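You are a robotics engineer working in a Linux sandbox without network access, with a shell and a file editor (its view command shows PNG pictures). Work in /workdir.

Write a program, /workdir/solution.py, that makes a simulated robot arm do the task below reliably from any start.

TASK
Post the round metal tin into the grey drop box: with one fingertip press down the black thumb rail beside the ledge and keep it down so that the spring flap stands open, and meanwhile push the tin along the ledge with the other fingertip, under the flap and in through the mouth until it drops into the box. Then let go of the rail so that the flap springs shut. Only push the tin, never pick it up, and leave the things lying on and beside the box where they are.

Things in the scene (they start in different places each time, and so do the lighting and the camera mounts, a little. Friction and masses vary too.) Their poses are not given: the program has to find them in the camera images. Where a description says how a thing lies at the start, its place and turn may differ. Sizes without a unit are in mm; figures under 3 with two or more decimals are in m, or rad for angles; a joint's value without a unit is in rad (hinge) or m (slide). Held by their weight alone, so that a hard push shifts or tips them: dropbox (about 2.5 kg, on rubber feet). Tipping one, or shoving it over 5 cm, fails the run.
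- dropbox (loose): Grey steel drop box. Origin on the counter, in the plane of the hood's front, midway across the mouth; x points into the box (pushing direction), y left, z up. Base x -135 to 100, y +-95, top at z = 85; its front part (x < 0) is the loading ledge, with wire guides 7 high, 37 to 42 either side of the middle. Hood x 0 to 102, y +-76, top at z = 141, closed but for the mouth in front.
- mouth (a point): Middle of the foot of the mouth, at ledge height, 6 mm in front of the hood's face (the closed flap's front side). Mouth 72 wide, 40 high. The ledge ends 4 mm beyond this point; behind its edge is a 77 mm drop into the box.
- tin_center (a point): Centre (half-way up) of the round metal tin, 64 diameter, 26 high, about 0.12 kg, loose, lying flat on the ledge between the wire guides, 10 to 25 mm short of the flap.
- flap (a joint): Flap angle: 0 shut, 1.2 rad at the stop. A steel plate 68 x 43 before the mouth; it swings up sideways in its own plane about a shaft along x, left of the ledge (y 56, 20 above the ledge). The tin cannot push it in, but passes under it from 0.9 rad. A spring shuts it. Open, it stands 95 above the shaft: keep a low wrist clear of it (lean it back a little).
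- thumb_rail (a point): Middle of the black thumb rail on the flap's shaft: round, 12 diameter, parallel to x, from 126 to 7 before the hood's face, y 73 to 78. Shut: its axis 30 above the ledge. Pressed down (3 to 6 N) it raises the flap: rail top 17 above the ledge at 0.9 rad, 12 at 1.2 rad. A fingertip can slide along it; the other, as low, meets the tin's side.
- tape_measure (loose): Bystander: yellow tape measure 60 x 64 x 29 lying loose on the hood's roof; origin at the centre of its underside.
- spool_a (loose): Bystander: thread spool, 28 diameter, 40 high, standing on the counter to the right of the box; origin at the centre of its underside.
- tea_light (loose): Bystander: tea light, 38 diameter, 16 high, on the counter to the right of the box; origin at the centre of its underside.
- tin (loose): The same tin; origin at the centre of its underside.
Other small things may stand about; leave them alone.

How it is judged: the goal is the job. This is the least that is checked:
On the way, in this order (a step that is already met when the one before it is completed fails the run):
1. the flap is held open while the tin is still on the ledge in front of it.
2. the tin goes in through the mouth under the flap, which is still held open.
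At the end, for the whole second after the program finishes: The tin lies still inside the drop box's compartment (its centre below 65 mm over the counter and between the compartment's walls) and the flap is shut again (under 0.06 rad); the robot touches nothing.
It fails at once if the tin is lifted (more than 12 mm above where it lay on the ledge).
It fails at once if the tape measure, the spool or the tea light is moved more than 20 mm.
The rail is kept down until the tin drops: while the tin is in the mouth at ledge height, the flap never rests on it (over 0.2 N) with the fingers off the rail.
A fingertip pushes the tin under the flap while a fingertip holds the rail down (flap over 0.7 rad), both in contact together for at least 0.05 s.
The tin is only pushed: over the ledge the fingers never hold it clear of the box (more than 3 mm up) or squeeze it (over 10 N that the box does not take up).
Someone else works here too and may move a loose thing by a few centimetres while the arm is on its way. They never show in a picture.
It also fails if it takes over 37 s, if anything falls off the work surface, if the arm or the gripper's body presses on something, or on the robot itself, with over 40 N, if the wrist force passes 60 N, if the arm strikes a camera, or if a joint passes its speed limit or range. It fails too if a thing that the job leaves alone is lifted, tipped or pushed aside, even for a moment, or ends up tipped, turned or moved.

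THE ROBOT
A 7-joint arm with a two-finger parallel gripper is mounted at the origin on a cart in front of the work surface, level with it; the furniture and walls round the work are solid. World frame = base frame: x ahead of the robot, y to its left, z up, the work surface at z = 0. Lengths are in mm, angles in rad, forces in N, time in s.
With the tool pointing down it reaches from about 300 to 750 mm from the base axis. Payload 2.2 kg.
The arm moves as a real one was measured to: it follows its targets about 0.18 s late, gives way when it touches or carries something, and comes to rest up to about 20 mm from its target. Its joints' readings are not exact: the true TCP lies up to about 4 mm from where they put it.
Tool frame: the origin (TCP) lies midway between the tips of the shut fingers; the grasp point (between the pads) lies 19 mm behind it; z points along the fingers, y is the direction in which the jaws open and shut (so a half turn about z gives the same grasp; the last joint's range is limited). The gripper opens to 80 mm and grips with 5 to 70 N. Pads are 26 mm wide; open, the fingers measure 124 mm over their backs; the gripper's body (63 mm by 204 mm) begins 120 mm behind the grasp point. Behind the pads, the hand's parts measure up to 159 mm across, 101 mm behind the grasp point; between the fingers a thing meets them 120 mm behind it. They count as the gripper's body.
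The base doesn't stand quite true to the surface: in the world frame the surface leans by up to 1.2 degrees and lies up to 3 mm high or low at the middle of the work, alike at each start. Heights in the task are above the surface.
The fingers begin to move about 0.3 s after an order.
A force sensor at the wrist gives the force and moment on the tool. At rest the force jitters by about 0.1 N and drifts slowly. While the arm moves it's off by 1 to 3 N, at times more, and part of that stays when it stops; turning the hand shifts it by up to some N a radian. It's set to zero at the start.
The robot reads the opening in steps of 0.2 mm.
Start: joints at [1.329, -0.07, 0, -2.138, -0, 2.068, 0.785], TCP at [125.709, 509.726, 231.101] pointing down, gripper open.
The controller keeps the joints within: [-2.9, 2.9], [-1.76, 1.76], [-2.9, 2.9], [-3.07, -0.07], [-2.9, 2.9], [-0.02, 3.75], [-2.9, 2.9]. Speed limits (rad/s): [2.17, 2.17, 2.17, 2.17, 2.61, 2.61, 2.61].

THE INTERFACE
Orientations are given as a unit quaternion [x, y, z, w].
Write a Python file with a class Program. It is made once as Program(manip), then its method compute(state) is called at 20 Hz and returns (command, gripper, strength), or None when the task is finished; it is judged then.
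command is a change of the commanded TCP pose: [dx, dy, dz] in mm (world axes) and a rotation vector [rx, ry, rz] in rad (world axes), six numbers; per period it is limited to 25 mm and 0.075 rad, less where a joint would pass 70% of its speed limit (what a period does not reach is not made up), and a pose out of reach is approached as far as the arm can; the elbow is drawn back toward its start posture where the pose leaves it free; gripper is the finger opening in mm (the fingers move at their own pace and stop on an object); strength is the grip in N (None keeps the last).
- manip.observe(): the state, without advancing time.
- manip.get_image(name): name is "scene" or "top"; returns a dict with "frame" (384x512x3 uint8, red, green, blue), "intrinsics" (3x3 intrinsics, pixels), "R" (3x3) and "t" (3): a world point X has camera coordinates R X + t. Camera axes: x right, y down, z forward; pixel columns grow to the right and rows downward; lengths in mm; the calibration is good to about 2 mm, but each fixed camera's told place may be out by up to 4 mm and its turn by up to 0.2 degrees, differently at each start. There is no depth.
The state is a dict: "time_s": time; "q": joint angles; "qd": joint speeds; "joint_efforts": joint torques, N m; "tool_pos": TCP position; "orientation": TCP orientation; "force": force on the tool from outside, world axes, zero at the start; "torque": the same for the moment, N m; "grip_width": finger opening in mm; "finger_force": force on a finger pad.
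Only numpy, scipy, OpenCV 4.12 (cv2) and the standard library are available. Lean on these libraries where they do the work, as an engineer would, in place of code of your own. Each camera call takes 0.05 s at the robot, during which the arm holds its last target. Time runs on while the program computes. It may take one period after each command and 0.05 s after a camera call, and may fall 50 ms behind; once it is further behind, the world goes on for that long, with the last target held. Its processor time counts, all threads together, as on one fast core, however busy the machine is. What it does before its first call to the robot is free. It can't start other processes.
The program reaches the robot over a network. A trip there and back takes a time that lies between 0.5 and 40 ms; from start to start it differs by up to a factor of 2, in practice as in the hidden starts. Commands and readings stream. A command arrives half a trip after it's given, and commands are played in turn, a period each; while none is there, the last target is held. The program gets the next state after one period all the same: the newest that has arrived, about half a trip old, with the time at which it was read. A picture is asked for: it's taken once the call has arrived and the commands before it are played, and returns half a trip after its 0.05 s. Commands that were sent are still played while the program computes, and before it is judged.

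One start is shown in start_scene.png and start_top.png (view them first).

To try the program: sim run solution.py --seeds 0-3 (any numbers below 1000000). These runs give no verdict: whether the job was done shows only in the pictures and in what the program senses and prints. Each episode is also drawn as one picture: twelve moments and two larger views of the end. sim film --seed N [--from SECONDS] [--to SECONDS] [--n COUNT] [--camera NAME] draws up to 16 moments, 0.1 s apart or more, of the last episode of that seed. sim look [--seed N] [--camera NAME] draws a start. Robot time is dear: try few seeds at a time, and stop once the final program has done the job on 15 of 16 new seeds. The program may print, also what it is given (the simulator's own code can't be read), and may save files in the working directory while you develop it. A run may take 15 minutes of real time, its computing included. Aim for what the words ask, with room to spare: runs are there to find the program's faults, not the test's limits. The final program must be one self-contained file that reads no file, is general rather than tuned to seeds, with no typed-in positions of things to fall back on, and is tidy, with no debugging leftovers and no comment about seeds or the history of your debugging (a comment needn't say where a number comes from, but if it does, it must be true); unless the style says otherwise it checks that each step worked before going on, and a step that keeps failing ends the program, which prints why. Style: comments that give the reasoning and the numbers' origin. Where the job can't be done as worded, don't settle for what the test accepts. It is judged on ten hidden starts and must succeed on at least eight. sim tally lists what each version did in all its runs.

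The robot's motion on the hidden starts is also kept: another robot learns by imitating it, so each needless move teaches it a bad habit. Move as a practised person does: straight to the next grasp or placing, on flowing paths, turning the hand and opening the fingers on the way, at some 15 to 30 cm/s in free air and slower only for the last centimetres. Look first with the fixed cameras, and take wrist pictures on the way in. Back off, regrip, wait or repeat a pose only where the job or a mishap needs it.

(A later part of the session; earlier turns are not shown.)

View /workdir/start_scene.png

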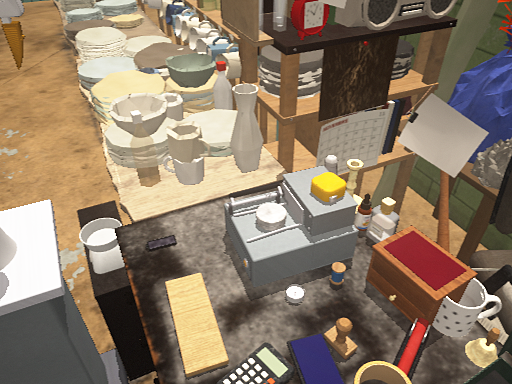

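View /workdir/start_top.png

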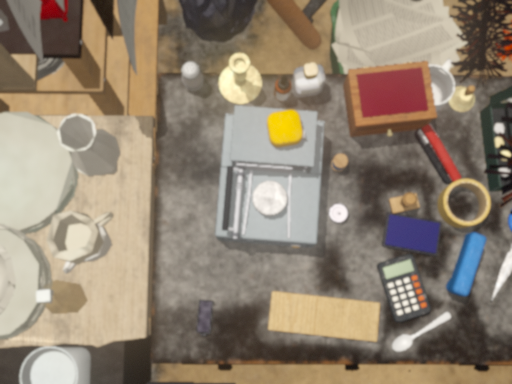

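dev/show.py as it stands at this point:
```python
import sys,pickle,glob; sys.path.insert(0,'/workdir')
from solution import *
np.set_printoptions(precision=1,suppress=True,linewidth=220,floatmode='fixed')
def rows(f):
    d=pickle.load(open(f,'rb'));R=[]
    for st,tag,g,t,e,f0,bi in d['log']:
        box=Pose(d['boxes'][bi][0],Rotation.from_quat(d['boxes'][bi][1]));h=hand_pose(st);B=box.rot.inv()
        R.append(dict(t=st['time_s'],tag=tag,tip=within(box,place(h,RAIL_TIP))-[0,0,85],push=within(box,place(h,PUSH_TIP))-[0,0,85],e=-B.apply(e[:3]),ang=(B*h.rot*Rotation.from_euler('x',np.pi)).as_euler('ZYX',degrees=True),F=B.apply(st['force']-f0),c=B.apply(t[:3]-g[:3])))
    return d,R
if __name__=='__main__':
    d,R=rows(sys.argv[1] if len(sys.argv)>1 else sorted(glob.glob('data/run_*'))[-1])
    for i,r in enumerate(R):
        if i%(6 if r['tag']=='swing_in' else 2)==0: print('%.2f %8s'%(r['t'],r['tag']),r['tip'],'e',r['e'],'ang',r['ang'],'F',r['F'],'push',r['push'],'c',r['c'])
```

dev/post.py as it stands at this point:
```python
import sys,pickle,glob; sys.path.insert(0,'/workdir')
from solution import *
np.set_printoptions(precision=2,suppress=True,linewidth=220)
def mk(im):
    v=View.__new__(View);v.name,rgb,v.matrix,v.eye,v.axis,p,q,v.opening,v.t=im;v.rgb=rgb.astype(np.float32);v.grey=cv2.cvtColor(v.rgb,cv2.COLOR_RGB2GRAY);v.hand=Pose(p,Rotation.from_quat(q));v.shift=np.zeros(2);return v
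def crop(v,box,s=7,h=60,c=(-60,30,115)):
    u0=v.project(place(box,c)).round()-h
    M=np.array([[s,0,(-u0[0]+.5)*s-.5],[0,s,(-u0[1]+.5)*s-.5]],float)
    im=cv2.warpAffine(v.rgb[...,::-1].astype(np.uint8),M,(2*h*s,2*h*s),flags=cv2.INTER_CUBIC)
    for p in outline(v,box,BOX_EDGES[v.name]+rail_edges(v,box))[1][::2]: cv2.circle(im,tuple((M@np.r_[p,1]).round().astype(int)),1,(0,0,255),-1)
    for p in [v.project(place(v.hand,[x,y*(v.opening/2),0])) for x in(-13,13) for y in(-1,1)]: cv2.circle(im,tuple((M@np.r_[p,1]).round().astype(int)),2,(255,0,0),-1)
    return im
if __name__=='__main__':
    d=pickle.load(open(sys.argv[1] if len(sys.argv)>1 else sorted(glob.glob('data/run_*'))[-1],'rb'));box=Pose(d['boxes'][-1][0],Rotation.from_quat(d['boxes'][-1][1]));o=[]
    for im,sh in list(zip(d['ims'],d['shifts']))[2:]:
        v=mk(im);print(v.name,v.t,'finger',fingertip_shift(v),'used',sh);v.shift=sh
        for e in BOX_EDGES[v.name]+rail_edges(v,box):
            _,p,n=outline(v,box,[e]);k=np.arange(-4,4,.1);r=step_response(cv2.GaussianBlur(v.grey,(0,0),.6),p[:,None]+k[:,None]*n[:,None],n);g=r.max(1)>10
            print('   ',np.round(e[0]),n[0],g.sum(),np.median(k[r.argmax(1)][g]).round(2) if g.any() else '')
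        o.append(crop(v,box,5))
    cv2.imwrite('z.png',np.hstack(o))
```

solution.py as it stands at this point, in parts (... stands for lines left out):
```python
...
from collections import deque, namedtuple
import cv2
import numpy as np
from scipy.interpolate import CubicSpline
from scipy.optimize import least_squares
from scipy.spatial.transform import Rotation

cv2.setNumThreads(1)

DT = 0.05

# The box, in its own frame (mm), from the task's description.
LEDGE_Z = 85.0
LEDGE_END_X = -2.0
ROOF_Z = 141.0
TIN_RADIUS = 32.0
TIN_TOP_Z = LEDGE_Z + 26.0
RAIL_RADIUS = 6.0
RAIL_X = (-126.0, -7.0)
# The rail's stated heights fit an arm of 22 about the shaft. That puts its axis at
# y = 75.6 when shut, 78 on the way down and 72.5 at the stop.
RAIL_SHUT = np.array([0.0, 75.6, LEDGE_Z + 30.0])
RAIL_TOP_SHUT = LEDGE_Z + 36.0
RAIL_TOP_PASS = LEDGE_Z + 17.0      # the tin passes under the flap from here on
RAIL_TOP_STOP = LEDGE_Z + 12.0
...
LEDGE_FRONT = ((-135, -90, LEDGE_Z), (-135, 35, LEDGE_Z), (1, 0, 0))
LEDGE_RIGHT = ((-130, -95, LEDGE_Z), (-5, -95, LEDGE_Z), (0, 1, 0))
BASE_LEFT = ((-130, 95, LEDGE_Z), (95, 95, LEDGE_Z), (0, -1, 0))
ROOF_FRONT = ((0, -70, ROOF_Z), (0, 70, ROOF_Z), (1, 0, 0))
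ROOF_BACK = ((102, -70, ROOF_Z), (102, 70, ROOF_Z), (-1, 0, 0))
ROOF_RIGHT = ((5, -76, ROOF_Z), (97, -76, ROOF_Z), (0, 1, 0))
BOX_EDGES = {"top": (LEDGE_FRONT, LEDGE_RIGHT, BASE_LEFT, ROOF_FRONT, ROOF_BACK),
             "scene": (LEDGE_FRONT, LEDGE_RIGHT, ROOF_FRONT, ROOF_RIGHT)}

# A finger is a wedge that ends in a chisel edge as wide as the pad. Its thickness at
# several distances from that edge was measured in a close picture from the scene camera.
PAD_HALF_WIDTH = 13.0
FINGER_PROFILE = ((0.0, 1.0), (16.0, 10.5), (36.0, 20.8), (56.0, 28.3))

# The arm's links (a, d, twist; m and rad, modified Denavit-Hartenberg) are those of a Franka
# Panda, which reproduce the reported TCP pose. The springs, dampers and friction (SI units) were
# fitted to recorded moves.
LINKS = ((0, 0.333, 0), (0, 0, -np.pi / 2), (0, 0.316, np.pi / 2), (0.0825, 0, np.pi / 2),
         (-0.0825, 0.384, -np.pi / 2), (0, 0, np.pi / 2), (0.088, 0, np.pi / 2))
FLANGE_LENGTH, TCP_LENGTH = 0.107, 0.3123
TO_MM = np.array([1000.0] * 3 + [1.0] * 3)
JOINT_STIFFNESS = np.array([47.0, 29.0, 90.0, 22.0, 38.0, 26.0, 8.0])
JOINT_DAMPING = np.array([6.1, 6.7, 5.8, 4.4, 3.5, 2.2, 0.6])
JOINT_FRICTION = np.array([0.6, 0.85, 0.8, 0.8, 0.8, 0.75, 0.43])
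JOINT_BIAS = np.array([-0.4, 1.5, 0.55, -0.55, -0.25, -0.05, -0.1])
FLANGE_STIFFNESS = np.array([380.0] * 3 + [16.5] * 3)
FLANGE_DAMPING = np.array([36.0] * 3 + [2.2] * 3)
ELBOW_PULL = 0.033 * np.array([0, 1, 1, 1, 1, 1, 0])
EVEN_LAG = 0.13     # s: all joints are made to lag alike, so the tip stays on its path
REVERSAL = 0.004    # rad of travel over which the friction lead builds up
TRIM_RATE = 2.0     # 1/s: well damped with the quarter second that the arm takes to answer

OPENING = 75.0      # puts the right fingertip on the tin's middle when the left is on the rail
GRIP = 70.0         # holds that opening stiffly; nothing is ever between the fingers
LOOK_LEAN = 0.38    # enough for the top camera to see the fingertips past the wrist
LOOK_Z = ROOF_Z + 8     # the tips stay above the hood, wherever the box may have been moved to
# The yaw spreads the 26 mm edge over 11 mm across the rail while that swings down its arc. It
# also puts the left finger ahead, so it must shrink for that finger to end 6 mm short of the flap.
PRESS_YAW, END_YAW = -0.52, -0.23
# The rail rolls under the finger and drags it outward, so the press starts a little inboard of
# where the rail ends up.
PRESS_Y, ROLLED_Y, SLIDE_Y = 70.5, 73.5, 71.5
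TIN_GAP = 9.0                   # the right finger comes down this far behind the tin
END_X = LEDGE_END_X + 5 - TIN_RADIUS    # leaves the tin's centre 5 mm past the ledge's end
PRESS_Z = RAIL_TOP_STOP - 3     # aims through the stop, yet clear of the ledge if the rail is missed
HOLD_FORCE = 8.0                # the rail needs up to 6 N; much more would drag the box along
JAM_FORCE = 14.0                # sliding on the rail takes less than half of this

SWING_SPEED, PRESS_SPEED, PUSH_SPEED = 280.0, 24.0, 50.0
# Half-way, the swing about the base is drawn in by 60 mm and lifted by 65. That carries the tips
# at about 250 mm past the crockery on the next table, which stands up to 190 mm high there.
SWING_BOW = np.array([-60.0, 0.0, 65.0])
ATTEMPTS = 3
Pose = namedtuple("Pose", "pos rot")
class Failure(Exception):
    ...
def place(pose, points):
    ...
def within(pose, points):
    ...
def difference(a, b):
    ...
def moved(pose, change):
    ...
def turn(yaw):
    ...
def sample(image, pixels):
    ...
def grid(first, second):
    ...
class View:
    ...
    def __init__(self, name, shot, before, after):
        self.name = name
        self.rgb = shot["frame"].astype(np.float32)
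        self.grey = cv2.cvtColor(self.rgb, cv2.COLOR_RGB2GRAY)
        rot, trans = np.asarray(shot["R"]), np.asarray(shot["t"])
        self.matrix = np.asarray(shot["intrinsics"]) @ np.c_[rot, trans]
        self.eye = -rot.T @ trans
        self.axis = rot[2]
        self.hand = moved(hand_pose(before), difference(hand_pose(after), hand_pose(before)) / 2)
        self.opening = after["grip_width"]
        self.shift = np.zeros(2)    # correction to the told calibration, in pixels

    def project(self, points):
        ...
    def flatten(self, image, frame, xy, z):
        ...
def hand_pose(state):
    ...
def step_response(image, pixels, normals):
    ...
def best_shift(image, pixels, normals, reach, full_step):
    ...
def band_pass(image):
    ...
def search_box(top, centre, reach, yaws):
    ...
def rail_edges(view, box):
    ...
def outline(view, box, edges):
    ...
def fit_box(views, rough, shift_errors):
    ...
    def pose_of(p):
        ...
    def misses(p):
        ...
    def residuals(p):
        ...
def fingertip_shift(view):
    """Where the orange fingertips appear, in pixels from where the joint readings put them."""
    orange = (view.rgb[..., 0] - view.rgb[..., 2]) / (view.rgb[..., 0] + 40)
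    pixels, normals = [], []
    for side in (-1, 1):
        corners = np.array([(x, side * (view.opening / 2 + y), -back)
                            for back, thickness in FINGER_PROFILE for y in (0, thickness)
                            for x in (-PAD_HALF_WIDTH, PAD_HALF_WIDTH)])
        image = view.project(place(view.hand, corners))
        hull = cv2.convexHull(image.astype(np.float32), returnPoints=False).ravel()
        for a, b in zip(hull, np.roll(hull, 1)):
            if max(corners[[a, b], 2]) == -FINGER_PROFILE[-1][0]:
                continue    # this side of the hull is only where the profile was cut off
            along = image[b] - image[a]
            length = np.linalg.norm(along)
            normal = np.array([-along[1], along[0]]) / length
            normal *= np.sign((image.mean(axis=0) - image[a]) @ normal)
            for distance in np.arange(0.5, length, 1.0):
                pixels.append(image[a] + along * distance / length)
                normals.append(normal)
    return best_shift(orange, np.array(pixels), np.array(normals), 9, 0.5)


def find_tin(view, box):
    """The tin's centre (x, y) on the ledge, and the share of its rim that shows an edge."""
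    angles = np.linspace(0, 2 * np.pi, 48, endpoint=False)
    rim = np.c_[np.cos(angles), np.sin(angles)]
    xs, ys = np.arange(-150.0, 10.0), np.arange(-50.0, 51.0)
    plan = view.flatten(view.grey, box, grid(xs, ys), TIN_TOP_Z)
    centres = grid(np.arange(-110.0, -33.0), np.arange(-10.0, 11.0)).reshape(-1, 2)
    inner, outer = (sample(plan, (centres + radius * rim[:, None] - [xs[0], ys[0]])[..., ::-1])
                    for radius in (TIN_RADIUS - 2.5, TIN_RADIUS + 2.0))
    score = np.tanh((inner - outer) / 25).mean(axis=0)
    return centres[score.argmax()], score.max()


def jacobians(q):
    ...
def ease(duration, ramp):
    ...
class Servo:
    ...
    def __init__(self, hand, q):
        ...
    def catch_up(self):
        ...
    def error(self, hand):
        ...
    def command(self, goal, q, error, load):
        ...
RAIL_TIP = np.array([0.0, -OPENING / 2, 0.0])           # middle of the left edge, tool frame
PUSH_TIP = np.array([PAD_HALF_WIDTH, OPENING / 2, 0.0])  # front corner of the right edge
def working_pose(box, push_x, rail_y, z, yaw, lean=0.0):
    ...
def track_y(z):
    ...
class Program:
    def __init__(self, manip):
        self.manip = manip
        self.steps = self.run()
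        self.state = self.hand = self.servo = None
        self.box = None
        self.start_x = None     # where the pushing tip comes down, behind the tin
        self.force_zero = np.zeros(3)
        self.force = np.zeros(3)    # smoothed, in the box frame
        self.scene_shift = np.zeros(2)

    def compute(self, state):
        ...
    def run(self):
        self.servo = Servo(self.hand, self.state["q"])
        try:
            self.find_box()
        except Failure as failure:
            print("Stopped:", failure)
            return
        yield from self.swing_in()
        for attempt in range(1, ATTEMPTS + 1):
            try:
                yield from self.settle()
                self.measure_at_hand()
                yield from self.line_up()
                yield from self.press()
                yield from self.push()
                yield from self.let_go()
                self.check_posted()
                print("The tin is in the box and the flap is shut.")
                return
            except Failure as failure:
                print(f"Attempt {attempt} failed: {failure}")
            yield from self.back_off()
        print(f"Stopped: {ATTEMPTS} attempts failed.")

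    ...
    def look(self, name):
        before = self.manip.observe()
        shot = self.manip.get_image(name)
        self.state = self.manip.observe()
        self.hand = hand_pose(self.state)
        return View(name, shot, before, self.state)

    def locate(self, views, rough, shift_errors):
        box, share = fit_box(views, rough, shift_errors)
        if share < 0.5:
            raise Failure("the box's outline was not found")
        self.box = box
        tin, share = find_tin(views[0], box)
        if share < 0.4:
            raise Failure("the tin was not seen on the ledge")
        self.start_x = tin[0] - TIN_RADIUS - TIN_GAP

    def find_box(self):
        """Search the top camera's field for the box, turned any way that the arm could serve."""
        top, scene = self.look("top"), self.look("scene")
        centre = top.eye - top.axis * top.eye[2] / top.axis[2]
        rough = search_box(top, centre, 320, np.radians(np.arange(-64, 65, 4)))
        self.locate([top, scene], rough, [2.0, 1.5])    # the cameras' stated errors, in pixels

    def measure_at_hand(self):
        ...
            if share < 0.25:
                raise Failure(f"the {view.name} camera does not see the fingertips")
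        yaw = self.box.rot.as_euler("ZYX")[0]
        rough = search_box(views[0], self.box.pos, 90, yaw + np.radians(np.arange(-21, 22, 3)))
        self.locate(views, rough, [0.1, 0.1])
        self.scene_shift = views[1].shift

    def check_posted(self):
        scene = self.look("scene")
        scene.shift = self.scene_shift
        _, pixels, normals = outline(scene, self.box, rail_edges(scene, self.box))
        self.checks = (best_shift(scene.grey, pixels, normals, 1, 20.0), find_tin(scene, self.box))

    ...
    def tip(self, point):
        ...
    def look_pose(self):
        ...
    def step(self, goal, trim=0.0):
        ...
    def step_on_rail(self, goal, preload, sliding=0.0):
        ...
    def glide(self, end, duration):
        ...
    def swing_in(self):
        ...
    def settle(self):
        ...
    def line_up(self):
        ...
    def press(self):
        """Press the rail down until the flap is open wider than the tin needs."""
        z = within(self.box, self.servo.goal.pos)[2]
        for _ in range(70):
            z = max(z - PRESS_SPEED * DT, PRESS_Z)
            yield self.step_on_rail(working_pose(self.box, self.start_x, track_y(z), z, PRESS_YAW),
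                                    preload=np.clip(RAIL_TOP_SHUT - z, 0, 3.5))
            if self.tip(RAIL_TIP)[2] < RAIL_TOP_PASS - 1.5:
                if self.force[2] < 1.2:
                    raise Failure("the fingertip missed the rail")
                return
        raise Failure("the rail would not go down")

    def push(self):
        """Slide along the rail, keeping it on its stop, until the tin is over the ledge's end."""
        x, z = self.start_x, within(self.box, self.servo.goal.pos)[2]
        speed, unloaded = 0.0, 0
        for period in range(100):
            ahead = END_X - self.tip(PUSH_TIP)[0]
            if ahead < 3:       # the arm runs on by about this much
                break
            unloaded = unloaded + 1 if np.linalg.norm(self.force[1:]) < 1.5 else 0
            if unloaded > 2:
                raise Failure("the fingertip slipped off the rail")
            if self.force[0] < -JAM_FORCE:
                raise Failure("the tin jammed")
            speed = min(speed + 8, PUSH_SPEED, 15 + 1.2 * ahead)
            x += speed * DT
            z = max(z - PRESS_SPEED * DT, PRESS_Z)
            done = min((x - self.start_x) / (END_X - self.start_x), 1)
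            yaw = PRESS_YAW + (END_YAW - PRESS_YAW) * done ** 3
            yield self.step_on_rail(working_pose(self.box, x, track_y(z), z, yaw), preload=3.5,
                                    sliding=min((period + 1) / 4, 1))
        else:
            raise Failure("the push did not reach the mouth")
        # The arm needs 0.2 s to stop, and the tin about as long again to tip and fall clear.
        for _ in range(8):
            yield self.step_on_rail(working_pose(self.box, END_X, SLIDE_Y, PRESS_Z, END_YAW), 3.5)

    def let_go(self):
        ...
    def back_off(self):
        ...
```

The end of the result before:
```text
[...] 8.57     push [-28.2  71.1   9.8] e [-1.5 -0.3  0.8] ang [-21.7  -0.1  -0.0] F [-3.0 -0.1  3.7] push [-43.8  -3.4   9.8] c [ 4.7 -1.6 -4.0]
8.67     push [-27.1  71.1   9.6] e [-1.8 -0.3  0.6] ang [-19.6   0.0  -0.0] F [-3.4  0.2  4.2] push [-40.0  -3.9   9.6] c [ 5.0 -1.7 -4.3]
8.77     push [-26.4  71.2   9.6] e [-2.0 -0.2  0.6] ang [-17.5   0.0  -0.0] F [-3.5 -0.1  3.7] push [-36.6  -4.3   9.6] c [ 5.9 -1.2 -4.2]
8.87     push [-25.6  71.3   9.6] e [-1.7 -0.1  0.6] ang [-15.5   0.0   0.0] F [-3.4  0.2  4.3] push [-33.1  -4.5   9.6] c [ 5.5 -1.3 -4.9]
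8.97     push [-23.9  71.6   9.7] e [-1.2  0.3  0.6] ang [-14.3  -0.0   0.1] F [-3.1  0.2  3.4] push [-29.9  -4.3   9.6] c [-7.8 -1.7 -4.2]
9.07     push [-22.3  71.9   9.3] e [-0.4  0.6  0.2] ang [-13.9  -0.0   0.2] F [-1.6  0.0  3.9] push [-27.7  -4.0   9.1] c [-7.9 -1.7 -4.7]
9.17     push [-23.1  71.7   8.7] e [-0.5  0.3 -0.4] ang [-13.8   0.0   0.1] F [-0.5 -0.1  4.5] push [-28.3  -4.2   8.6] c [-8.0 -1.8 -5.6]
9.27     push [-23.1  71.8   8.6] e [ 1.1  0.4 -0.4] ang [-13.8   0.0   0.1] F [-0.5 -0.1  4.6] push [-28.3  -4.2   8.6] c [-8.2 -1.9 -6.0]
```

```bash
cd /workdir; cat > dev/extra2.py <<'E'
    def push(s):
        z = within(s.box, s.servo.goal.pos)[2]; x0 = s.start_x; t = 0
        while t < 21:
            t += DT; z = max(z - PRESS_SPEED * DT, PRESS_Z - 1)
            x = -98 + 21 * np.sin(2 * np.pi * t / 2.6); x = x0 + (x - x0) * min(t, 1)
            yaw = np.interp(t, [0, 1.5], [PRESS_YAW, -0.27])
            y = np.interp(t, [0, 2, 8, 12, 21], [71.5, 71.5, 65, 70, 78])
            yield s.step_on_rail(working_pose(s.box, x, y, z, yaw), 3.5)
            if np.linalg.norm(s.force) > 11: break
    def let_go(s):
        h = s.servo.goal
        yield from s.glide(Pose(h.pos + [0, 0, 60], h.rot), 1)
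E
cat solution.py dev/logtail.py dev/extra2.py > dev/exp.py; sim run dev/exp.py --seeds 3; python3 - <<'E'
import sys,glob; sys.path.insert(0,'/workdir/dev')
from show import *
d,R=rows(sorted(glob.glob('/workdir/data/run_*'))[-1]);R=[r for r in R if r['tag']=='push'][30:]
for i in range(1,len(R)-1):
    v=(R[i+1]['tip']-R[i-1]['tip'])*10
    if abs(v[0])>25 and i%3==0: print('%.2f'%R[i]['t'],R[i]['tip'],'v',v,'F',R[i]['F'],R[i]['ang'])
E
```

```text
seed 3: ran (12.58 s, 0.12 s of it while the program computed)
  peaks (forces smoothed over 0.04 s; joint_speed as a share of its limit): {'wrist_N': 12.77, 'joint_speed': 0.29}
  printed:
    box [ 610.9 -269.9   -6.4] [-13.6  -0.8  -0.3] pre [[0.0, 0.0], [0.0, 0.0]] post [[2.5, 0.7], [-1.3, -1.6]] x0 -103.0
    box [ 611.1 -272.6    1.8] [-13.9  -1.   -0.3] pre [[1.0, 1.6], [-1.0, 0.6]] post [[1.1, 1.5], [-1.2, 0.6]] x0 -102.0
    The tin is in the box and the flap is shut.
    ((array([-0.25,  0.  ]), np.float32(0.7447835)), (array([-52.,  -1.]), np.float32(0.78759956)))
    /workdir/data/run_1799216073_2101.pkl
seed 3 drawn, picture: /workdir/pics/film_19_3.png
1 run
8.83 [-81.0  71.4   8.8] v [-42.3  -8.3   4.4] F [3.4 2.3 4.6] [-16.9  -1.5   0.3]
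8.98 [-89.1  69.4   9.3] v [-60.0 -14.7   1.9] F [4.1 1.1 4.0] [-16.2  -1.3   0.2]
9.13 [-98.1  67.4   9.3] v [-56.0 -12.3  -1.8] F [2.7 0.2 3.4] [-15.9  -1.0  -0.0]
9.28 [-105.0   65.7    9.1] v [-28.5 -26.7   6.6] F [ 1.1 -2.0  4.4] [-15.8  -0.8  -0.2]
```

```bash
cd /workdir; python3 dev/show.py | grep -E " push .*ang" | grep -v -E "swing|line_up|press|settle" | head -40
```

```text
7.23     push [-76.1  73.7  13.4] e [-0.2  1.8  1.2] ang [-30.0   0.0   0.1] F [1.2 2.3 2.4] push [-102.3    2.2   13.3] c [-4.2 -6.5 -6.8]
7.33     push [-76.1  72.9  11.0] e [-0.2  1.4  0.9] ang [-30.1   0.1   0.1] F [0.3 1.9 2.8] push [-102.4    1.5   10.9] c [-1.5 -7.1 -5.7]
7.43     push [-76.3  72.3   9.2] e [-0.3  0.8  0.6] ang [-29.5   0.1   0.1] F [1.1 2.0 2.5] push [-101.9    0.6    9.1] c [-1.3 -7.2 -4.9]
7.53     push [-76.3  71.9   8.8] e [-0.7  0.5  0.7] ang [-28.7   0.1   0.2] F [1.3 2.3 3.0] push [-101.0   -0.1    8.6] c [-3.6 -7.1 -4.3]
7.63     push [-75.4  72.0   9.1] e [-0.7  0.6  1.0] ang [-27.7  -0.0   0.2] F [-0.6  2.2  2.9] push [-98.8  -0.5   8.8] c [-4.2 -7.0 -4.2]
7.73     push [-75.3  72.1   8.7] e [-2.2  0.7  0.5] ang [-26.8   0.1   0.2] F [-0.9  1.9  3.9] push [-97.4  -0.7   8.4] c [-4.2 -6.9 -4.4]
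7.83     push [-74.9  72.0   8.9] e [-3.8  0.6  0.8] ang [-25.8   0.3   0.1] F [-1.3  1.7  3.6] push [-95.9  -1.2   8.7] c [-3.9 -6.8 -4.4]
7.93     push [-74.4  71.9   8.9] e [-5.2  0.4  0.9] ang [-24.9   0.5   0.0] F [-2.4  2.1  4.3] push [-94.1  -1.7   8.7] c [-3.7 -6.8 -5.2]
8.03     push [-74.2  71.9   8.7] e [-6.5  0.5  0.7] ang [-23.9   0.7  -0.0] F [-2.8  1.7  4.8] push [-92.7  -1.9   8.6] c [-4.6 -6.5 -5.6]
8.13     push [-73.9  71.9   8.6] e [-7.0  0.5  0.7] ang [-23.0   0.7  -0.1] F [-3.2  1.5  5.1] push [-91.2  -2.2   8.6] c [-9.4 -5.3 -4.7]
8.23     push [-74.3  72.0   8.4] e [-7.0  0.6  0.5] ang [-22.0   0.7  -0.1] F [-2.4  1.9  5.5] push [-90.4  -2.4   8.4] c [-5.7 -5.7 -4.8]
8.33     push [-74.8  72.0   8.4] e [-5.7  0.6  0.5] ang [-21.2   0.7  -0.1] F [-1.2  1.7  5.3] push [-89.8  -2.6   8.4] c [-4.5 -5.8 -5.0]
8.43     push [-74.7  71.8   8.3] e [-1.7  0.4  0.3] ang [-20.3   0.4   0.0] F [-1.2  2.1  6.2] push [-88.5  -3.1   8.2] c [-4.2 -5.9 -5.9]
8.53     push [-75.3  72.0   8.1] e [ 3.1  0.6 -0.0] ang [-19.5  -0.1   0.2] F [0.1 2.2 5.9] push [-88.0  -3.1   7.9] c [-4.2 -6.2 -6.2]
8.63     push [-76.2  71.9   8.3] e [8.2 0.6 0.2] ang [-18.6  -0.7   0.3] F [2.0 2.7 4.9] push [-87.8  -3.3   8.1] c [-4.4 -6.5 -4.7]
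8.73     push [-77.8  71.8   8.4] e [12.8  0.5  0.2] ang [-17.7  -1.2   0.3] F [3.1 2.8 4.7] push [-88.2  -3.6   8.2] c [-5.7 -6.8 -4.3]
8.83     push [-81.0  71.4   8.8] e [15.6  0.0  0.6] ang [-16.9  -1.5   0.3] F [3.4 2.3 4.6] push [-90.2  -4.2   8.7] c [-7.8 -6.6 -4.0]
8.93     push [-86.1  70.2   9.2] e [15.6 -1.2  1.0] ang [-16.3  -1.4   0.2] F [3.8 1.5 4.3] push [-94.7  -5.5   9.2] c [-9.9 -6.0 -3.6]
9.03     push [-92.1  68.7   9.4] e [13.5 -2.7  1.3] ang [-16.1  -1.2   0.1] F [3.2 1.5 3.8] push [-100.4   -7.0    9.5] c [-11.7  -5.4  -3.2]
9.13     push [-98.1  67.4   9.3] e [10.5 -4.1  1.3] ang [-15.9  -1.0  -0.0] F [2.7 0.2 3.4] push [-106.2   -8.3    9.5] c [-12.7  -4.3  -3.1]
9.23     push [-103.0   66.3    9.2] e [ 7.4 -5.1  1.2] ang [-15.8  -0.8  -0.1] F [ 2.3 -0.2  3.7] push [-111.0   -9.4    9.5] c [-10.2  -3.5  -4.5]
9.33     push [-105.9   63.6    9.8] e [ 5.2 -7.8  2.1] ang [-15.7  -0.8  -0.3] F [ 0.4 -2.0  2.7] push [-113.7  -12.1   10.5] c [-8.5 -1.5 -6.4]
9.43     push [-108.2   61.8    8.7] e [ 2.3 -9.6  1.0] ang [-15.7  -0.7  -0.4] F [-0.1 -2.4  2.7] push [-115.9  -13.9    9.4] c [-11.8   1.7  -6.0]
9.53     push [-108.6   62.0    7.8] e [ 0.1 -9.3  0.1] ang [-15.6  -0.5  -0.5] F [ 1.8 -4.4  3.5] push [-116.3  -13.7    8.5] c [-12.2   4.7  -6.1]
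9.63     push [-108.6   62.2    7.6] e [-2.7 -9.1 -0.1] ang [-15.6  -0.2  -0.5] F [ 1.4 -5.0  3.0] push [-116.2  -13.6    8.3] c [-12.0   7.5  -6.2]
9.73     push [-108.4   62.3    7.8] e [-6.2 -8.8  0.1] ang [-15.6   0.4  -0.6] F [-0.0 -6.4  3.2] push [-116.0  -13.4    8.5] c [-11.2  10.5  -6.3]
9.83     push [-108.2   62.4    7.4] e [-10.4  -8.6  -0.2] ang [-15.6   0.9  -0.7] F [-2.1 -7.2  3.5] push [-115.8  -13.3    8.0] c [-9.7 13.2 -6.2]
9.93     push [-108.0   62.5    6.6] e [-15.0  -8.4  -0.9] ang [-15.5   1.5  -0.8] F [-4.5 -8.4  4.4] push [-115.5  -13.2    7.2] c [-7.8 16.1 -7.2]
10.03     push [-107.0   62.5    5.9] e [-19.0  -8.3  -1.6] ang [-15.5   1.9  -0.9] F [-5.6 -8.5  4.2] push [-114.5  -13.2    6.5] c [-4.8 18.5 -7.0]
10.13     push [-103.1   62.6    5.8] e [-19.9  -8.1  -1.6] ang [-15.4   1.9  -0.9] F [-5.8 -9.6  4.8] push [-110.5  -13.2    6.5] c [-1.7 21.0 -7.3]
```

```bash
cd /workdir; cat > dev/chk.py <<'E'
from post import *
o=[]
for f in sorted(glob.glob('data/run_*')):
    d=pickle.load(open(f,'rb'));box=Pose(d['boxes'][-1][0],Rotation.from_quat(d['boxes'][-1][1]));print(f)
    for i,(im,sh) in enumerate(zip(d['ims'],d['shifts'])):
        v=mk(im);v.shift=d['shifts'][3]
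        if v.name=='top':continue
        _,p,n=outline(v,box,rail_edges(v,box));print('  %.1f'%v.t,best_shift(v.grey,p,n,1,20.),find_tin(v,box))
        if i==4 and len(d['ims'])==6:o.append(crop(v,box,8,40,(-30,20,105)))
cv2.imwrite('z.png',np.hstack(o[:3]))
E
python3 dev/chk.py
```

View /workdir/z.png

```text
data/run_1799215694_1815.pkl
  0.2 (array([ 0.5 , -0.38]), np.float32(0.9999983)) (array([-58.,  -1.]), np.float32(0.9555731))
  4.2 (array([ 2.  , -1.38]), np.float32(0.825086)) (array([-59.,  -3.]), np.float32(0.967676))
  10.6 (array([-1.25,  1.  ]), np.float32(0.8635205)) (array([-55.,  -8.]), np.float32(0.42010152))
data/run_1799216001_2003.pkl
  0.1 (array([ 1.38, -0.25]), np.float32(0.9998369)) (array([-54.,  -3.]), np.float32(0.82640964))
  4.4 (array([ 1.  , -0.88]), np.float32(0.9445135)) (array([-54.,  -3.]), np.float32(0.8261328))
  9.2 (array([-0.75,  1.88]), np.float32(0.2140892)) (array([-98.,   6.]), np.float32(0.28293628))
  10.5 (array([0.75, 0.12]), np.float32(0.87632734)) (array([-96.,   8.]), np.float32(0.340176))
data/run_1799216001_2005.pkl
  0.1 (array([ 0.62, -0.12]), np.float32(0.9180031)) (array([-61.,  -3.]), np.float32(0.9020075))
  4.5 (array([ 2.  , -0.25]), np.float32(0.8634883)) (array([-62.,  -3.]), np.float32(0.87151486))
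  9.6 (array([-2.,  0.]), np.float32(0.502251)) (array([-106.,    8.]), np.float32(0.23840414))
  10.8 (array([ 0.75, -0.12]), np.float32(0.726267)) (array([-108.,   -5.]), np.float32(0.22261308))
data/run_1799216003_2007.pkl
  0.1 (array([1.5, 0. ]), np.float32(0.9318782)) (array([-55.,   0.]), np.float32(0.894316))
  4.6 (array([2.  , 0.12]), np.float32(0.8607892)) (array([-55.,  -2.]), np.float32(0.62391657))
  9.4 (array([-0.38,  0.75]), np.float32(0.30724975)) (array([-86.,   7.]), np.float32(0.39529014))
  10.6 (array([1.62, 0.12]), np.float32(0.74923456)) (array([-102.,   -7.]), np.float32(0.38266125))
data/run_1799216073_2101.pkl
  0.1 (array([ 0.62, -0.12]), np.float32(0.9180031)) (array([-61.,  -3.]), np.float32(0.9020075))
  4.5 (array([ 2.  , -0.25]), np.float32(0.8634883)) (array([-62.,  -3.]), np.float32(0.87151486))
  11.3 (array([-0.25,  0.  ]), np.float32(0.7447835)) (array([-52.,  -1.]), np.float32(0.78759956))
```

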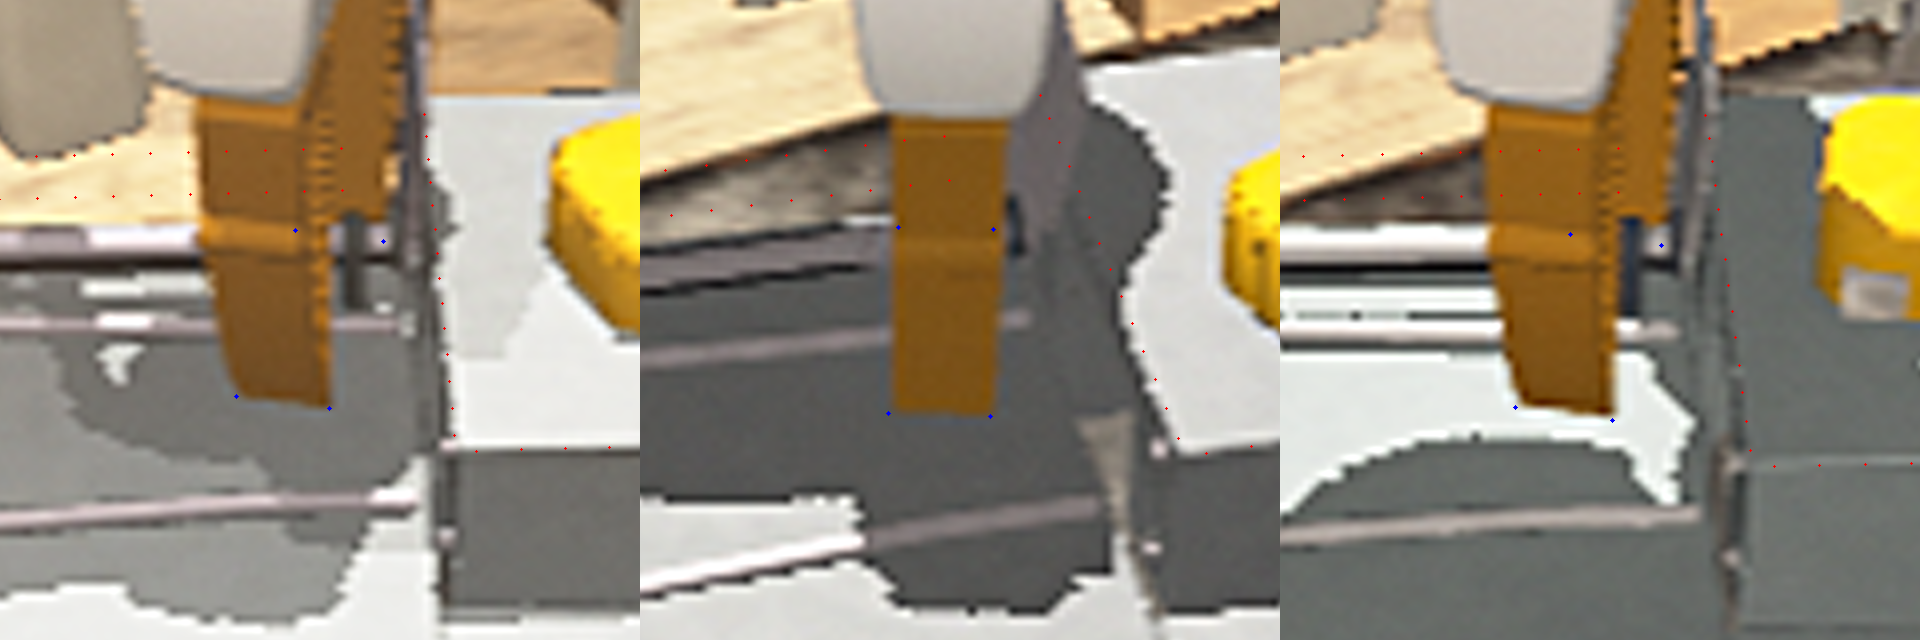

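```bash
cd /workdir; cat > dev/chk2.py <<'E'
from post import *
def rail_up(view, box):
    (_, upper, out), (_, lower, _) = (outline(view, box, [edge]) for edge in rail_edges(view, box))
    middle=(upper+lower)/2
    axis, above, below = (sample(view.rgb.max(axis=2), p[None])[0] for p in (middle, upper + 1.5 * out, lower - 1.5 * out))
    return np.mean(axis < 0.7 * np.minimum(above, below)).round(2), np.percentile(axis,30).round()
if __name__=='__main__':
  for f in sorted(glob.glob('data/run_*')):
    d=pickle.load(open(f,'rb'));box=Pose(d['boxes'][-1][0],Rotation.from_quat(d['boxes'][-1][1]));o=[]
    for i,(im,sh) in enumerate(zip(d['ims'],d['shifts'])):
        v=mk(im);v.shift=d['shifts'][3]
        if v.name=='scene': o.append('%.1f: %s %s'%(v.t,*rail_up(v,box)))
    print(o)
  for f in sorted(glob.glob('data/g*')):
    d=pickle.load(open(f,'rb'));V=[View(n,d[n],d['state'],d['state']) for n in('top','scene')]
    top=V[0];b,s=fit_box(V,search_box(top,top.eye - top.axis * top.eye[2] / top.axis[2],320,np.radians(np.arange(-64,65,4))),[2,1.5]);print(round(s,2),*rail_up(V[1],b),find_tin(V[1],b)[1])
E
python3 dev/chk2.py; for t in 8.5 8.7 8.8 8.9 9.0; do sim film --seed 4 --from $t --to $t --n 1; done; python3 -c "
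import cv2,glob,os,numpy as np
fs=sorted(glob.glob('pics/part_*_4.png'),key=os.path.getmtime)[-5:]
cv2.imwrite('z.png',np.hstack([cv2.resize(cv2.convertScaleAbs(cv2.imread(f)[160:270,260:340],alpha=1.7),None,fx=5,fy=5,interpolation=cv2.INTER_CUBIC) for f in fs]))"
```

View /workdir/z.png

```text
['0.2: 1.0 31.0', '4.2: 0.75 29.0', '10.6: 0.7 19.0']
['0.1: 1.0 70.0', '4.4: 0.9 61.0', '9.2: 0.0 135.0', '10.5: 0.7 60.0']
['0.1: 0.6 50.0', '4.5: 0.45 56.0', '9.6: 0.35 98.0', '10.8: 0.7 25.0']
['0.1: 0.95 29.0', '4.6: 0.85 29.0', '9.4: 0.15 104.0', '10.6: 0.7 28.0']
['0.1: 0.6 50.0', '4.5: 0.45 56.0', '11.3: 0.6 26.0']
0.94 1.0 29.0 0.90935206
0.93 0.7 45.0 0.9139727
0.95 1.0 33.0 0.95978767
0.95 0.7 72.0 0.8726397
0.97 1.0 41.0 0.9513106
0.97 1.0 70.0 0.8355108
0.96 0.65 64.0 0.93228936
0.99 1.0 65.0 0.9156325
1.0 1.0 72.0 0.9593315
0.97 1.0 32.0 0.9684413
0.92 0.35 86.0 0.9257212
0.98 1.0 29.0 0.9748829
picture: /workdir/pics/part_10_4.png
picture: /workdir/pics/part_11_4.png
picture: /workdir/pics/part_12_4.png
picture: /workdir/pics/part_13_4.png
picture: /workdir/pics/part_14_4.png
```

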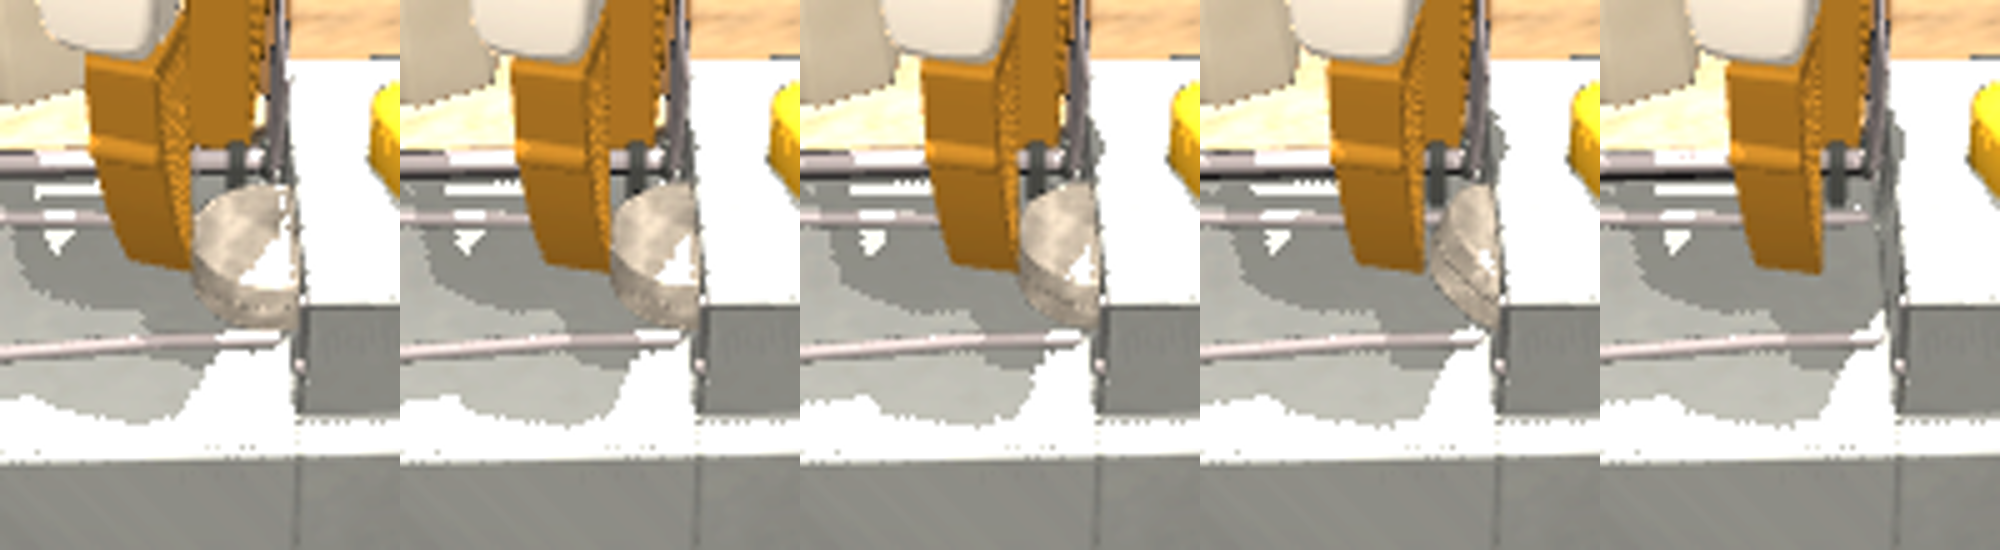

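```bash
cd /workdir; python3 - <<'E'
s=open('solution.py').read()
def R(a,b):
    global s
    assert s.count(a)==1,(s.count(a),a)
    s=s.replace(a,b)
R('''    orange = (view.rgb[..., 0] - view.rgb[..., 2]) / (view.rgb[..., 0] + 40)
    pixels, normals = [], []''','''    pixels, normals = [], []''')
R("best_shift(orange, np","best_shift(view.orange, np")
R('''        rot, trans = np''','''        # About 0.6 on the fingers, lit or shaded, and near 0 on the box and the counter.
        self.orange = (self.rgb[..., 0] - self.rgb[..., 2]) / (self.rgb[..., 0] + 40)
        rot, trans = np''')
R('''def find_tin(view, box):''','''def rail_is_up(view, box):
    """The share of the shut rail's outline, where no finger hides it, that shows an edge.

    In trial pictures this was above 0.85 with the flap shut and below 0.6 with it open.
    """
    _, pixels, normals = outline(view, box, rail_edges(view, box))
    free = sample(view.orange, (pixels - normals)[None])[0] < 0.45
    return best_shift(view.grey, pixels[free], normals[free], 1, 20.0)[1] if free.any() else 0.0


def find_tin(view, box):''')
a=s.index("    def locate(");b=s.index("    def find_box")
s=s[:a]+'''    def locate(self, views, rough, shift_errors):
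        box, share = fit_box(views, rough, shift_errors)
        if share < 0.5:
            raise Failure("the box's outline was not found")
        self.box = box
        tin, share = find_tin(views[0], box)
        if share > 0.55:
            self.start_x = tin[0] - TIN_RADIUS - TIN_GAP
        elif not self.pushed:   # a tin left half-way in is hidden, but the old start is behind it
            raise Failure("the tin was not seen on the ledge")

'''+s[b:]
a=s.index("    def check_posted");b=s.index("    # Moving")
s=s[:a]+'''    def scene(self):
        view = self.look("scene")
        view.shift = self.scene_shift
        return view

    def check_open(self):
        """A finger that rubs past the side of the rail feels much like one that presses it."""
        if rail_is_up(self.scene(), self.box) > 0.8:
            raise Failure("the fingertip missed the rail")

    def check_posted(self):
        """With the flap shut and the ledge bare, the tin can only be in the box."""
        view = self.scene()
        if rail_is_up(view, self.box) < 0.6:
            raise Failure("the flap has not shut")
        if find_tin(view, self.box)[1] > 0.6:   # shadows on the bare ledge score up to 0.45
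            raise Failure("the tin is still on the ledge")

'''+s[b:]
R('''                yield from self.press()
''','''                yield from self.press()
                self.check_open()
''')
R('''                if self.force[2] < 1.2:
                    raise Failure("the fingertip missed the rail")
''','')
R('''        self.force_zero = np.zeros(3)
''','''        self.pushed = False
        self.force_zero = np.zeros(3)
''')
R('''        speed, unloaded = 0.0, 0
''','''        speed, unloaded, self.pushed = 0.0, 0, True
''')
R('''            unloaded = unloaded + 1 if np.linalg.norm(self.force[1:]) < 1.5 else 0
            if unloaded > 2:
                raise Failure("the fingertip slipped off the rail")
            if self.force[0] < -JAM_FORCE:
                raise Failure("the tin jammed")
''','''            # The rail pushes back with 3 N or more. Once the tin is under the flap, though,
            # lifting off on a doubtful reading would do more harm than pushing on.
            unloaded = unloaded + 1 if np.linalg.norm(self.force) < 1.3 else 0
            if unloaded > 3 and END_X - ahead + 2 * TIN_RADIUS < FLAP_X:
                raise Failure("the fingertip slipped off the rail")
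            # The rail's friction coefficient was measured at about 1; anything well beyond is a jam.
            if -self.force[0] > 1.3 * np.linalg.norm(self.force[1:]) + JAM_FORCE:
                raise Failure("the tin jammed")
''')
R("JAM_FORCE = 14.0                # sliding on the rail takes less than half of this","JAM_FORCE = 5.0                 # the tin itself slides with under 1 N")
R("LEDGE_END_X = -2.0\n","LEDGE_END_X = -2.0\nFLAP_X = -6.0\n")
R('''# The yaw spreads the 26 mm edge over 11 mm across the rail while that swings down its arc. It
# also puts the left finger ahead, so it must shrink for that finger to end 6 mm short of the flap.''','''# The yaw spreads the 26 mm edge over 13 mm across the rail. It also puts the left finger ahead,
# so it must shrink for that finger to end 6 mm short of the flap. That is left to the last part
# of the push, where the hand then pivots on the rail and friction keeps the finger in place.''')
R('''# The rail rolls under the finger and drags it outward, so the press starts a little inboard of
# where the rail ends up.
PRESS_Y, ROLLED_Y, SLIDE_Y = 70.5, 73.5, 71.5''','''# Going down, the rail rolls under the finger and carries it outward until it is level with the
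# shaft, then back in. The press follows that, as the arm is too soft to resist. Sliding trials
# put the middle of the pressed rail's top at about y = 71.
PRESS_Y, ROLLED_Y, SLIDE_Y = 70.5, 73.5, 71.2''')
R("JOINT_BIAS = np.array([-0.4, 1.5, 0.55, -0.55, -0.25, -0.05, -0.1])","JOINT_BIAS = np.array([-0.4, 1.5, 0.55, -0.55, -0.25, -0.05, -0.1])     # steady torque errors")
R("ELBOW_PULL = 0.033","# Per period, the controller draws the elbow back by this share, which keeps some joints turning.\nELBOW_PULL = 0.033")
R("The springs, dampers and friction (SI units) were\n# fitted to recorded moves.","The other figures (SI units) were fitted to\n# recorded moves.")
open('solution.py','w').write(s)
E
sed -i 's/v.shift=np.zeros(2);return v/v.shift=np.zeros(2);v.orange=(v.rgb[...,0]-v.rgb[...,2])\/(v.rgb[...,0]+40);return v/' dev/post.py
sed -i 's/\*rail_up(v,box)/round(float(rail_is_up(v,box)),2),round(float(find_tin(v,box)[1]),2)/; s/\*rail_up(V\[1\],b)/rail_is_up(V[1],b)/' dev/chk2.py; python3 dev/chk2.py
cat > dev/extra3.py <<'E'
    def run(s):
        s.servo = Servo(s.hand, s.state["q"]); s.find_box(); first = s.box; x0 = s.start_x
        yield from s.swing_in()
        for d in ((0, 0, 0), (45, 0, 0), (30, -35, .12), (0, -45, 0), (-45, 0, 0), (0, 45, -.12), (35, 35, 0)):
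            s.box = Pose(first.pos + first.rot.apply([d[0], d[1], 0]), turn(d[2]) * first.rot); s.start_x = x0
            yield from s.glide(s.look_pose(), .8); yield from s.settle()
            try: s.measure_at_hand()
            except Failure as f: print(d, f)
E
cat solution.py dev/logtail.py dev/extra3.py > dev/exp.py; sim run dev/exp.py --seeds 5
```

```text
['0.2: 1.0 0.96', '4.2: 1.0 0.97', '10.6: 1.0 0.42']
['0.1: 1.0 0.83', '4.4: 1.0 0.83', '9.2: 0.3 0.28', '10.5: 1.0 0.34']
['0.1: 0.92 0.9', '4.5: 0.91 0.87', '9.6: 0.59 0.24', '10.8: 0.96 0.22']
['0.1: 0.93 0.89', '4.6: 0.95 0.62', '9.4: 0.48 0.4', '10.6: 0.99 0.38']
['0.1: 0.92 0.9', '4.5: 0.91 0.87', '11.3: 0.99 0.79']
0.94 0.93341076 0.90935206
0.93 0.91813385 0.9139727
0.95 0.99999845 0.95978767
0.95 0.8952988 0.8726397
0.97 0.99819267 0.9513106
0.97 0.9998336 0.8355108
0.96 0.9732504 0.93228936
0.99 0.9999994 0.9156325
1.0 0.99986637 0.9593315
0.97 1.0 0.9684413
0.92 0.9278225 0.9257212
0.98 0.99983656 0.9748829
seed 5: ran (13.51 s, 0.42 s of it while the program computed)
  peaks (forces smoothed over 0.04 s; joint_speed as a share of its limit): {'wrist_N': 1.17, 'joint_speed': 0.27}
  printed:
    box [ 636.8 -244.2   -9.6] [-21.6  -1.1  -0.3] pre [[0.0, 0.0], [0.0, 0.0]] post [[0.6, 1.5], [-0.7, -3.0]] x0 -103.0
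    box [ 635.  -248.1    1.5] [-22.   -1.3  -0.4] pre [[-1.2, 1.6], [-0.5, 0.0]] post [[-1.2, 1.6], [-0.5, -0.1]] x0 -102.0
    box [ 6.356e+02 -2.474e+02  4.000e-01] [-21.8  -1.1  -0.4] pre [[-1.4, 2.1], [-0.5, -0.1]] post [[-1.3, 2.0], [-0.7, -0.2]] x0 -101.0
    box [ 635.  -249.3    2.2] [-22.2  -1.3  -0.6] pre [[-1.9, 1.9], [-0.5, 0.0]] post [[-1.8, 1.8], [-0.6, -0.1]] x0 -102.0
    box [ 634.2 -250.5    2.1] [-22.1  -1.2  -0.7] pre [[-2.4, 1.6], [-0.5, -0.4]] post [[-2.3, 1.6], [-0.6, -0.4]] x0 -102.0
    box [ 635.1 -248.2    1.2] [-22.   -1.3  -0.4] pre [[-1.2, 1.6], [-0.5, -0.1]] post [[-1.1, 1.6], [-0.6, -0.2]] x0 -102.0
    box [ 635.  -248.6    1.7] [-22.   -1.3  -0.5] pre [[-1.4, 1.6], [-0.8, 0.0]] post [[-1.3, 1.7], [-0.8, -0.1]] x0 -102.0
    box [ 635.6 -247.6    0.7] [-22.   -1.3  -0.4] pre [[-1.0, 2.0], [-0.6, 0.0]] post [[-0.9, 2.0], [-0.7, -0.1]] x0 -102.0
    
    /workdir/data/run_1799216265_2279.pkl
seed 5 drawn, picture: /workdir/pics/film_20_5.png
1 run
```

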